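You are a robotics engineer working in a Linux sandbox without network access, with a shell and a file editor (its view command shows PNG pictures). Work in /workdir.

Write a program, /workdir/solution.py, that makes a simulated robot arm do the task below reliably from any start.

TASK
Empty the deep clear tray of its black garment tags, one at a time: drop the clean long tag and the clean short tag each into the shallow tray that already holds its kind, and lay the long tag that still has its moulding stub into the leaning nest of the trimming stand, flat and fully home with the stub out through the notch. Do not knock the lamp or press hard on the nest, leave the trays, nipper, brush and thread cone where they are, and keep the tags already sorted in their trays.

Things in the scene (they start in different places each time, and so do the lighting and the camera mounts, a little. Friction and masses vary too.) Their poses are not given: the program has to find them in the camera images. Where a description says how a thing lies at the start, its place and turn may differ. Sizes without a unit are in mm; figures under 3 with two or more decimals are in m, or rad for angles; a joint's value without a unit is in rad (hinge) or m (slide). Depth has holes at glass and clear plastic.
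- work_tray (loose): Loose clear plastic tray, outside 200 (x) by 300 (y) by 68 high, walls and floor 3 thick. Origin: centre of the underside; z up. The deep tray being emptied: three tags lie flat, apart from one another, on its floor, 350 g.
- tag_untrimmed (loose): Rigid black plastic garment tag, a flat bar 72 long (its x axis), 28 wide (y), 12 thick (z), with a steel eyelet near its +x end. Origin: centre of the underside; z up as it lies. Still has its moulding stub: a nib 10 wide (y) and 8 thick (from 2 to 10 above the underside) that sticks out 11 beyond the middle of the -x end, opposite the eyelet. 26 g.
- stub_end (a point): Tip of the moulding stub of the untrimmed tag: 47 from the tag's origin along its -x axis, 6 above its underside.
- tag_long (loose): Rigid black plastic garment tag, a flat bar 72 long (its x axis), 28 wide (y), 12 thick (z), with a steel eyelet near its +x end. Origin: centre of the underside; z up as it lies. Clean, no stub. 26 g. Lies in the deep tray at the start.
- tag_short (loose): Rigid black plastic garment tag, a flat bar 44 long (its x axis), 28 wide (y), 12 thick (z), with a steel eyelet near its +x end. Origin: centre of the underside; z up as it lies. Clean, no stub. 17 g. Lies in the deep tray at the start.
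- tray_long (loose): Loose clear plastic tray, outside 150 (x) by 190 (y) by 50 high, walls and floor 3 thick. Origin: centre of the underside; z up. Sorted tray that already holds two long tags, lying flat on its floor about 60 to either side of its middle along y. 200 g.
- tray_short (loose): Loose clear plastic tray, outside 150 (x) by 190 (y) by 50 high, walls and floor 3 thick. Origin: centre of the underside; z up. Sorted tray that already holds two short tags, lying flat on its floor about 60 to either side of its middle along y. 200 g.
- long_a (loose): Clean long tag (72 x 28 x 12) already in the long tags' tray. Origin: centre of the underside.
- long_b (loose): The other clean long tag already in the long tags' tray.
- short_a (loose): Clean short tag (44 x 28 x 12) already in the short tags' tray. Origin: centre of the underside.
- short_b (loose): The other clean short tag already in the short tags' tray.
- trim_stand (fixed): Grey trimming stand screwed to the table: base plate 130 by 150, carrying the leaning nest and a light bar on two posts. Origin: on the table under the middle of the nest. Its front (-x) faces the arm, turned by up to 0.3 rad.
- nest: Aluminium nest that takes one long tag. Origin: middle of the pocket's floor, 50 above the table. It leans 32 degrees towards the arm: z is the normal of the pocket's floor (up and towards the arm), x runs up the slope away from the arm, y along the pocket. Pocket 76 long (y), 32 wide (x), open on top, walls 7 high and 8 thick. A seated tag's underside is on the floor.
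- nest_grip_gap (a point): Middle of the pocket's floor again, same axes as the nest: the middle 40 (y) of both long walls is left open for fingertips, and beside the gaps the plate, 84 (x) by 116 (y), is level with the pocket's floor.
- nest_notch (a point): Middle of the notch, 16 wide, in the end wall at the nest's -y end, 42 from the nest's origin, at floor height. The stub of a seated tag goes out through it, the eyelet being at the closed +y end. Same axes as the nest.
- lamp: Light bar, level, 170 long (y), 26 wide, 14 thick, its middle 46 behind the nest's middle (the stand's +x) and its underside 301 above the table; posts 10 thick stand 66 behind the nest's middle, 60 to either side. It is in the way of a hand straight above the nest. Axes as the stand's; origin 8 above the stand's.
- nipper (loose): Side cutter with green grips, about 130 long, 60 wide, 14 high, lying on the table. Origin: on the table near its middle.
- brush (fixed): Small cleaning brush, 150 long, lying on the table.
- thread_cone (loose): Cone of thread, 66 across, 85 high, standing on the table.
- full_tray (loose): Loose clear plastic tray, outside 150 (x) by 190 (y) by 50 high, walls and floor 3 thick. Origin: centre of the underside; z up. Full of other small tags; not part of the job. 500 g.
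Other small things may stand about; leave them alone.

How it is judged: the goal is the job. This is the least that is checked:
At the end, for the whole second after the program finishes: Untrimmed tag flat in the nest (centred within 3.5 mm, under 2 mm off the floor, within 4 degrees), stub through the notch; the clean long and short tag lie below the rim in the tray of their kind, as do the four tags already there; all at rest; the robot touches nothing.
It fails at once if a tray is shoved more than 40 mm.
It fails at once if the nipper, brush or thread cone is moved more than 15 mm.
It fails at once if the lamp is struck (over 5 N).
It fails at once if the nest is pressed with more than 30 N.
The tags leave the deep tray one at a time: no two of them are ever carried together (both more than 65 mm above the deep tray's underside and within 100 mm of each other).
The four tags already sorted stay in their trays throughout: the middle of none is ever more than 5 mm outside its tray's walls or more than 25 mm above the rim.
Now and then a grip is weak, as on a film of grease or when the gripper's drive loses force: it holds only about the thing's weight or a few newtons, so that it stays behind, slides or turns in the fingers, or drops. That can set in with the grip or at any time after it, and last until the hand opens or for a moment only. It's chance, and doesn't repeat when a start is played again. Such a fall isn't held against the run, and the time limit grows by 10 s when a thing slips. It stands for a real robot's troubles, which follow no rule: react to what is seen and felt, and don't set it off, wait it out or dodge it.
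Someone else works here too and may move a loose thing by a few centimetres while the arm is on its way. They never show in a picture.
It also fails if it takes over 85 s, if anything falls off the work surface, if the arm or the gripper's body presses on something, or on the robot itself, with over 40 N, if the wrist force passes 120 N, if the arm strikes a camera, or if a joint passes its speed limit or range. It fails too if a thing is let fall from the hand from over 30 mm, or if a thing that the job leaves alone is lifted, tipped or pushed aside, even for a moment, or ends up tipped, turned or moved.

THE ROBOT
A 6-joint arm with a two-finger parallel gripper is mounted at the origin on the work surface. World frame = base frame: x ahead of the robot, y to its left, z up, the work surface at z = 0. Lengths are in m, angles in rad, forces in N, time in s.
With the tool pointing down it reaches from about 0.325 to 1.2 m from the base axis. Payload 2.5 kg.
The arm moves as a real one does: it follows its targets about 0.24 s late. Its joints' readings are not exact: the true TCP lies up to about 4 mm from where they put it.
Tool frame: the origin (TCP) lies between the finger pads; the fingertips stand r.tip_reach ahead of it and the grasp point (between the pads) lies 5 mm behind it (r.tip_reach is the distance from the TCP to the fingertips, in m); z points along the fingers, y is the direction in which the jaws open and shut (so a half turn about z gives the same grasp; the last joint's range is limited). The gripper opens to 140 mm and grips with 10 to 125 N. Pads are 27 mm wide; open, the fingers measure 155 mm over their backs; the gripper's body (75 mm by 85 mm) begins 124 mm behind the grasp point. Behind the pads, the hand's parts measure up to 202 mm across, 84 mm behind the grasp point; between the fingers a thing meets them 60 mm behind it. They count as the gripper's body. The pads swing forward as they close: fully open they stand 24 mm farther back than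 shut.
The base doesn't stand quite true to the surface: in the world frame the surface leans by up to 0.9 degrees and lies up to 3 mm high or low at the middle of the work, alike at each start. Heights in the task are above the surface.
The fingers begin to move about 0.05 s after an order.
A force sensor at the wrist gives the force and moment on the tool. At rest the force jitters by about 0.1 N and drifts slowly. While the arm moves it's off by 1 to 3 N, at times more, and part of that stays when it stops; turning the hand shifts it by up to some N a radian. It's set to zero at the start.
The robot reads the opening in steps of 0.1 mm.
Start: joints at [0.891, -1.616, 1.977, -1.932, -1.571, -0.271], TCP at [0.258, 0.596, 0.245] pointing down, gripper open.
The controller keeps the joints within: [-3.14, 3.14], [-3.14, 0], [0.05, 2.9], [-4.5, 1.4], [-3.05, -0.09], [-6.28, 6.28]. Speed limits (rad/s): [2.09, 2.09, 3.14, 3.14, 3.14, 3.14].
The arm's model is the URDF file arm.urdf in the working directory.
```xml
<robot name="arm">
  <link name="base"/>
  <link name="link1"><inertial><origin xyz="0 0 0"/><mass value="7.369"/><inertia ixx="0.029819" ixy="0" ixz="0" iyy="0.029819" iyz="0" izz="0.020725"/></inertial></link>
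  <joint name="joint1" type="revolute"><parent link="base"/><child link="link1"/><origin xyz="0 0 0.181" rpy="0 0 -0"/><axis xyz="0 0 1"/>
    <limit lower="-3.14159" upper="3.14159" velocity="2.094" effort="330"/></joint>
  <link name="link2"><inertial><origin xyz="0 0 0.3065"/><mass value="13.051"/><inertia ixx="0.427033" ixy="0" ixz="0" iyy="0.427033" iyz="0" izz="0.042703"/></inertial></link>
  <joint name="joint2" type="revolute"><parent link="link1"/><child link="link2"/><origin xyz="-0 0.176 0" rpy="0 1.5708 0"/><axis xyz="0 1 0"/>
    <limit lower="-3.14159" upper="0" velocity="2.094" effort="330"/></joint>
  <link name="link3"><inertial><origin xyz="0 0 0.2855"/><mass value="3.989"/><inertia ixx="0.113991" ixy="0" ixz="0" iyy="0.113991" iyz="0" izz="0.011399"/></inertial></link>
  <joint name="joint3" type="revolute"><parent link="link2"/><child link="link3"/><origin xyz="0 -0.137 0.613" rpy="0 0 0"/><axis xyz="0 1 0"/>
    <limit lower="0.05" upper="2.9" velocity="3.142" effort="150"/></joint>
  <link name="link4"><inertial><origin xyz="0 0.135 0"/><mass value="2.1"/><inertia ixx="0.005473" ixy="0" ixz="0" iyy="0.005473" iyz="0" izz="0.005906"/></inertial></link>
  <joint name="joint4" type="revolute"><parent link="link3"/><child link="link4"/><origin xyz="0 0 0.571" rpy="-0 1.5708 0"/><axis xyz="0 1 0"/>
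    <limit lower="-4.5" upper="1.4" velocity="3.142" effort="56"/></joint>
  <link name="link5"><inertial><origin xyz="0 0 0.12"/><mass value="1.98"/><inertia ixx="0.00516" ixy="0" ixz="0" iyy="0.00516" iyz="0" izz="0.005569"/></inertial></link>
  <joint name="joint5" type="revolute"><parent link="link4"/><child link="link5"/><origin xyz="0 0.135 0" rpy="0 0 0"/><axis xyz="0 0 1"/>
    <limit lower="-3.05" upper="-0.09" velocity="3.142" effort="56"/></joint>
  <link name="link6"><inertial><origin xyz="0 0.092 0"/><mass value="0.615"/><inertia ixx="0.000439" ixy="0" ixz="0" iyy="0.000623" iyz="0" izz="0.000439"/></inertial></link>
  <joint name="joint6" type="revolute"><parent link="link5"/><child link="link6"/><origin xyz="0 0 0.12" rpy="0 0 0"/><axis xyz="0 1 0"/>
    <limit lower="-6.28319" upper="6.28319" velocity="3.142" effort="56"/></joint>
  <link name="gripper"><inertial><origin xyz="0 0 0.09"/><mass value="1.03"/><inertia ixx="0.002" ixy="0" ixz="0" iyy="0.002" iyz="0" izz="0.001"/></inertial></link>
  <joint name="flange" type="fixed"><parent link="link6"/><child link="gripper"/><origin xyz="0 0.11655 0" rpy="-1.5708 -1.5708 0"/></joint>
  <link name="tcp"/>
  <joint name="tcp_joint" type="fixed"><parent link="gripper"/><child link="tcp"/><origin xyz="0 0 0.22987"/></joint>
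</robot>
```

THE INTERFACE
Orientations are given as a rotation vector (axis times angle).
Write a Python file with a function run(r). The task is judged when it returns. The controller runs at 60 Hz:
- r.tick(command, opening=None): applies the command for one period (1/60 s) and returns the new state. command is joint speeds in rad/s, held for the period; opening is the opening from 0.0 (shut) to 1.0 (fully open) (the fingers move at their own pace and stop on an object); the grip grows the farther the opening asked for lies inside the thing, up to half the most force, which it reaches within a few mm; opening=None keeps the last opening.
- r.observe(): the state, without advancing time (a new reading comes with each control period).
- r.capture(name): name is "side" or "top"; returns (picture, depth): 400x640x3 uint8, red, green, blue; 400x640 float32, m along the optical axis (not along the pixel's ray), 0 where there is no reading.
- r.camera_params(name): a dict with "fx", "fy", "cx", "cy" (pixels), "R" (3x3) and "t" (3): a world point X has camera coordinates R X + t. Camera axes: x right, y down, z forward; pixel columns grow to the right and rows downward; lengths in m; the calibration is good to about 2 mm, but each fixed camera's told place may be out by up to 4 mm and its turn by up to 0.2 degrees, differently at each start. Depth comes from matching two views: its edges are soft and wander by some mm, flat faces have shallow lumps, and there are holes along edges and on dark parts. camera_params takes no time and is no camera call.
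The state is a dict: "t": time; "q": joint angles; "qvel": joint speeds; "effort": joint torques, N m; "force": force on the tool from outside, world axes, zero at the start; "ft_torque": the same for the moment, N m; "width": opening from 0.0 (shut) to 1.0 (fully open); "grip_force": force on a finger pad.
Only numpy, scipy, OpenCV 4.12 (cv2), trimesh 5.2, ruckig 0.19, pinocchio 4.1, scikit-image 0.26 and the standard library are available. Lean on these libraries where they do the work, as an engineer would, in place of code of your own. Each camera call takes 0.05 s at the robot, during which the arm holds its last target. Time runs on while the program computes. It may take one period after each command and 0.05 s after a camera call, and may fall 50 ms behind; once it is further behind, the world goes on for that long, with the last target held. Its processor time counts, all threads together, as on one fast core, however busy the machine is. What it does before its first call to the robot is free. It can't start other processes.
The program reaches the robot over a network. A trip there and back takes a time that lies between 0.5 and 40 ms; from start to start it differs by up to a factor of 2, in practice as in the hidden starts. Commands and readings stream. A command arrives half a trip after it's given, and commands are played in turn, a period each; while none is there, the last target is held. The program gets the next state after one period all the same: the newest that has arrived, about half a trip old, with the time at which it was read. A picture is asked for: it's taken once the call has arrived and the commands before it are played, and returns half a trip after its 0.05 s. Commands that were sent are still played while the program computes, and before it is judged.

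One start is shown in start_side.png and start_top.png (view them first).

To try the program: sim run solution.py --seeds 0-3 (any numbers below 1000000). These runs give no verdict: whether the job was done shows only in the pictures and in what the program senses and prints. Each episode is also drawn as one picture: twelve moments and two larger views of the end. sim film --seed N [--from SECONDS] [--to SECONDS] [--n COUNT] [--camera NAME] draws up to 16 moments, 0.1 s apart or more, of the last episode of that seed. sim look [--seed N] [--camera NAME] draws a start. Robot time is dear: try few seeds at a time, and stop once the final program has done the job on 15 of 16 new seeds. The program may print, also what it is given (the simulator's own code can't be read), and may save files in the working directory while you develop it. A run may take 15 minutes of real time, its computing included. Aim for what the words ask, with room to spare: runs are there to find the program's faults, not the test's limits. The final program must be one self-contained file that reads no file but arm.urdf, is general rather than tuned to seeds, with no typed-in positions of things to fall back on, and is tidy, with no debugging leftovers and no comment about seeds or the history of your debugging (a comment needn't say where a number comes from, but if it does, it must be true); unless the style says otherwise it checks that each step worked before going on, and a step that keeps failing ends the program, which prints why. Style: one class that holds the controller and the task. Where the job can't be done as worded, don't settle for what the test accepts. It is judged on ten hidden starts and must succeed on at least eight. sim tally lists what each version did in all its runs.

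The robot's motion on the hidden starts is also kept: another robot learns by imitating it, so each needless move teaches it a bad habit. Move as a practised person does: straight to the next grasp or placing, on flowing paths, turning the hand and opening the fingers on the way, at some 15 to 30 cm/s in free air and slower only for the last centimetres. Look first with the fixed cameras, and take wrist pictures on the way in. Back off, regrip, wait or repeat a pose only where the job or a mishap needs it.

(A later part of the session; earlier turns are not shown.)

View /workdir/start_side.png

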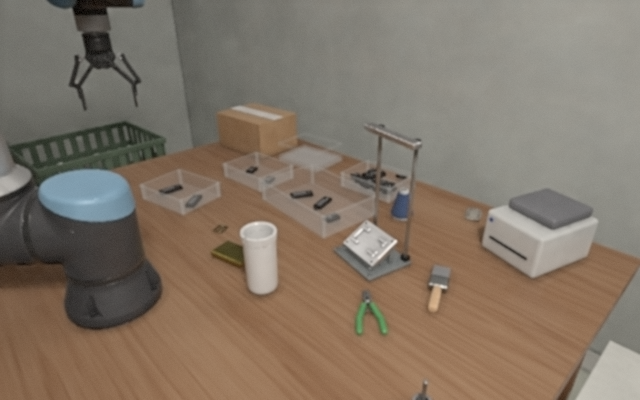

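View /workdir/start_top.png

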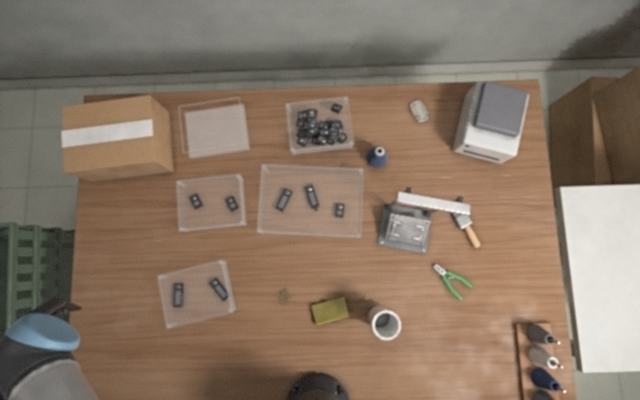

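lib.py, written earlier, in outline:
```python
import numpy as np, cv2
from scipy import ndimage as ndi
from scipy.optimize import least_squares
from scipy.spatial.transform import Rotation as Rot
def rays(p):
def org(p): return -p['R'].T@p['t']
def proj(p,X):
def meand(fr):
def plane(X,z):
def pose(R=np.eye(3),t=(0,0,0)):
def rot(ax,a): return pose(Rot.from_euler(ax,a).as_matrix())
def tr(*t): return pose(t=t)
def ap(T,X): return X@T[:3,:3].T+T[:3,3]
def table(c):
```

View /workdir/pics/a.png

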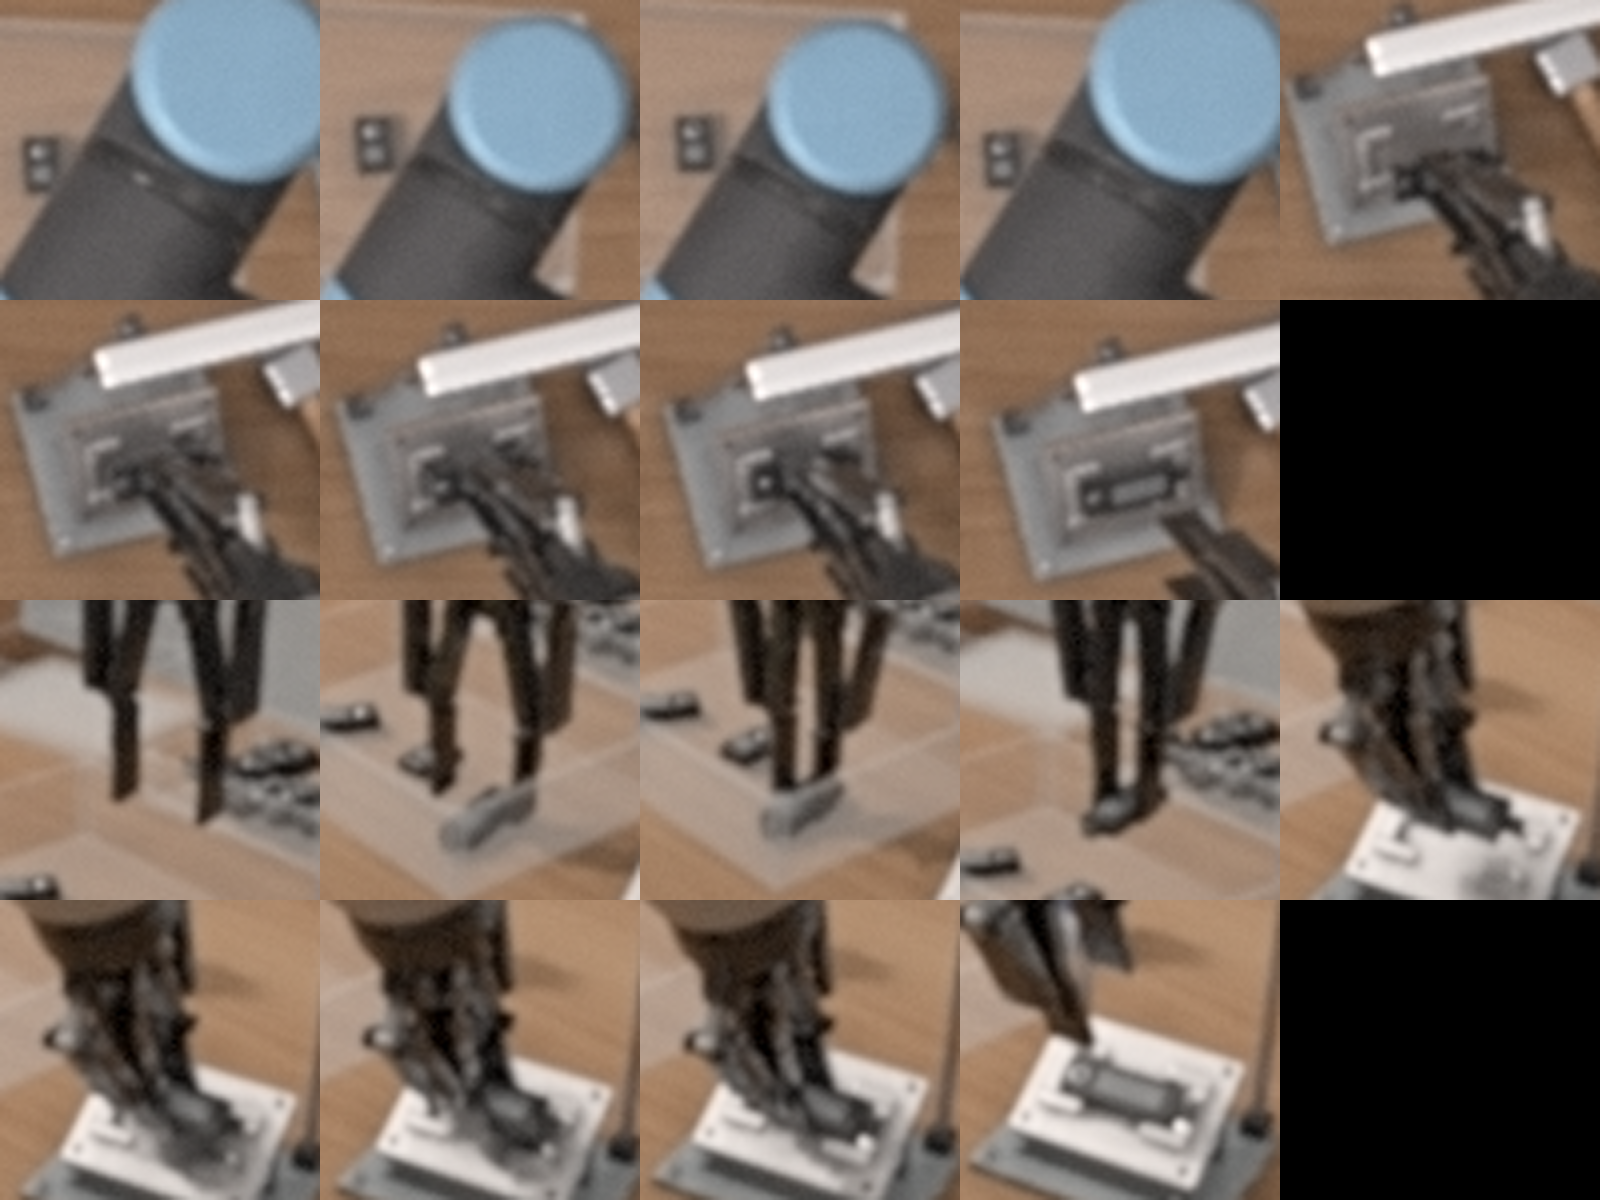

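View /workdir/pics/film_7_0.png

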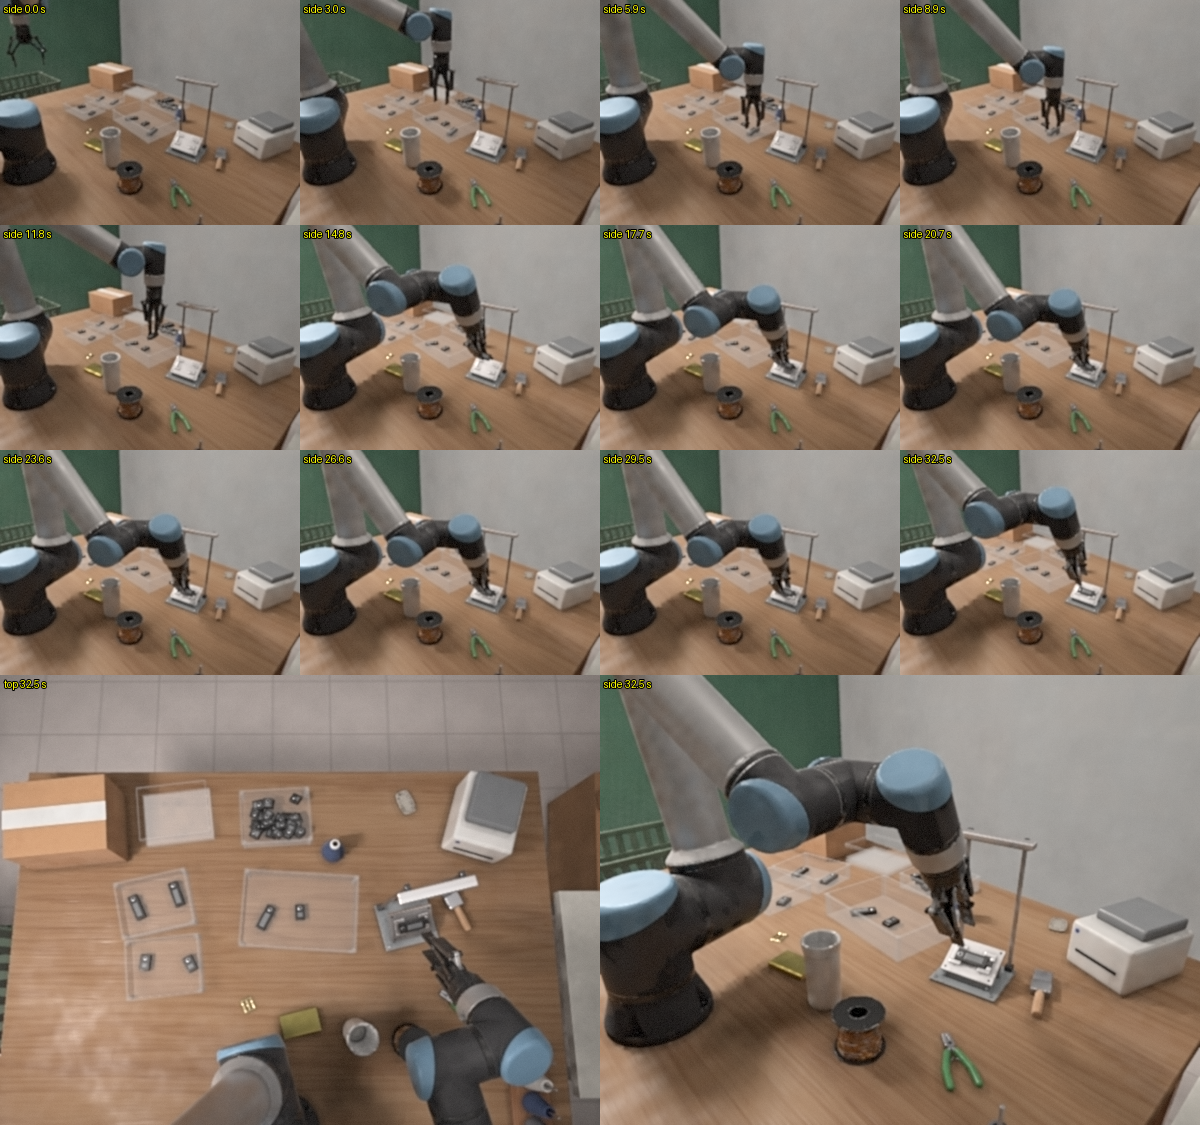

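```bash
cd /workdir; cat > v5.py <<'E'
from lib import *
import pickle
from scipy import signal
np.set_printoptions(precision=4,suppress=True,linewidth=200)
d=pickle.load(open('data/e1.pkl','rb'));L=d['log']
for lab in('fly','down','carry'):
  S=[l for l in L if l['lab']==lab]
  t=np.array([l['t'] for l in S]);qc=np.array([l['qc'] for l in S]);q=np.array([l['q'] for l in S])
  print(lab,np.unique(np.diff(t).round(3)))
  for j in range(6):
    if np.ptp(qc[:,j])<.05: continue
    tt=np.arange(0,t[-1]-t[0],.002)
    def f(p):
        u=np.interp(tt-p[0],t-t[0],qc[:,j]-qc[0,j])
        y=signal.lsim(([1],[p[2],p[1],1]),u,tt)[1]
        return np.interp(t-t[0],tt,y)-(q[:,j]-q[0,j])
    r=least_squares(f,[.04,.2,.007],x_scale=[.01,.01,.001]);print(j,r.x,-1/np.roots([r.x[2],r.x[1],1]),r.fun.std()*1e3)
rows=[]
for k,n in ((2,'top'),(3,'side')):
  row=[]
  for P in d['pics']:
    p=d['p'+n];C=(P[1] if P[0]!='end' else d['N'])[:3,3];u,v=proj(p,C).astype(int); z=P[k][1]; z0=(p['R']@C+p['t'])[2]
    c=cv2.applyColorMap(np.clip((z-z0+.08)/.16*255,0,255).astype(np.uint8),cv2.COLORMAP_TURBO);c[z==0]=0
    row.append(cv2.resize(c[v-45:v+30,u-40:u+40],None,fx=4,fy=4,interpolation=0))
  row.append(row[-1]*0); rows+= [np.hstack(row[:5]),np.hstack(row[5:])]
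cv2.imwrite('pics/a.png',np.vstack(rows))
E
python3 v5.py
```

View /workdir/pics/a.png

```text
fly [0.017]
0 [0.0264 0.2061 0.0102] [0.0837 0.1224] 0.02277871180411642
1 [0.0309 0.2014 0.0094] [0.0727 0.1286] 0.02252328320949834
2 [0.0335 0.1993 0.0087] [0.0648 0.1345] 0.0344676979175106
3 [0.0262 0.2062 0.01  ] [0.078  0.1282] 0.016446871205954703
5 [0.027  0.2056 0.0098] [0.0755 0.1301] 0.010440827488912124
down [0.017]
1 [0.0284 0.2035 0.01  ] [0.082  0.1215] 0.030122237709542924
2 [0.0375 0.1956 0.0084] [0.063  0.1326] 0.027166069375406478
3 [0.0243 0.208  0.0103] [0.0813 0.1268] 0.012951822676981159
carry [0.017]
0 [0.0266 0.2059 0.0102] [0.0831 0.1228] 0.014946681856630454
1 [-0.0016  0.2299  0.0167] [0.1149+0.0587j 0.1149-0.0587j] 0.10886497923781344
2 [0.0824 0.1525 0.    ] [0.     0.1525] 0.08303911498241165
3 [0.08   0.1552 0.    ] [0.0002 0.155 ] 0.17605880861105577
4 [0.0269 0.2057 0.0098] [0.0751 0.1306] 0.012138355023129934
5 [0.0264 0.2061 0.01  ] [0.0772 0.1289] 0.039686062114893554
scipy/signal/_ltisys.py:1970: RuntimeWarning: overflow encountered in matmul
  xout[i] = xout[i-1] @ Ad + U[i-1] @ Bd0 + U[i] @ Bd1
scipy/signal/_ltisys.py:1972: RuntimeWarning: overflow encountered in matmul
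  yout = squeeze(xout @ C.T) + squeeze(U @ D.T)
scipy/signal/_ltisys.py:1972: RuntimeWarning: invalid value encountered in matmul
  yout = squeeze(xout @ C.T) + squeeze(U @ D.T)
scipy/optimize/_lsq/trf.py:527: RuntimeWarning: overflow encountered in dot
  cost_new = 0.5 * np.dot(f_new, f_new)
```

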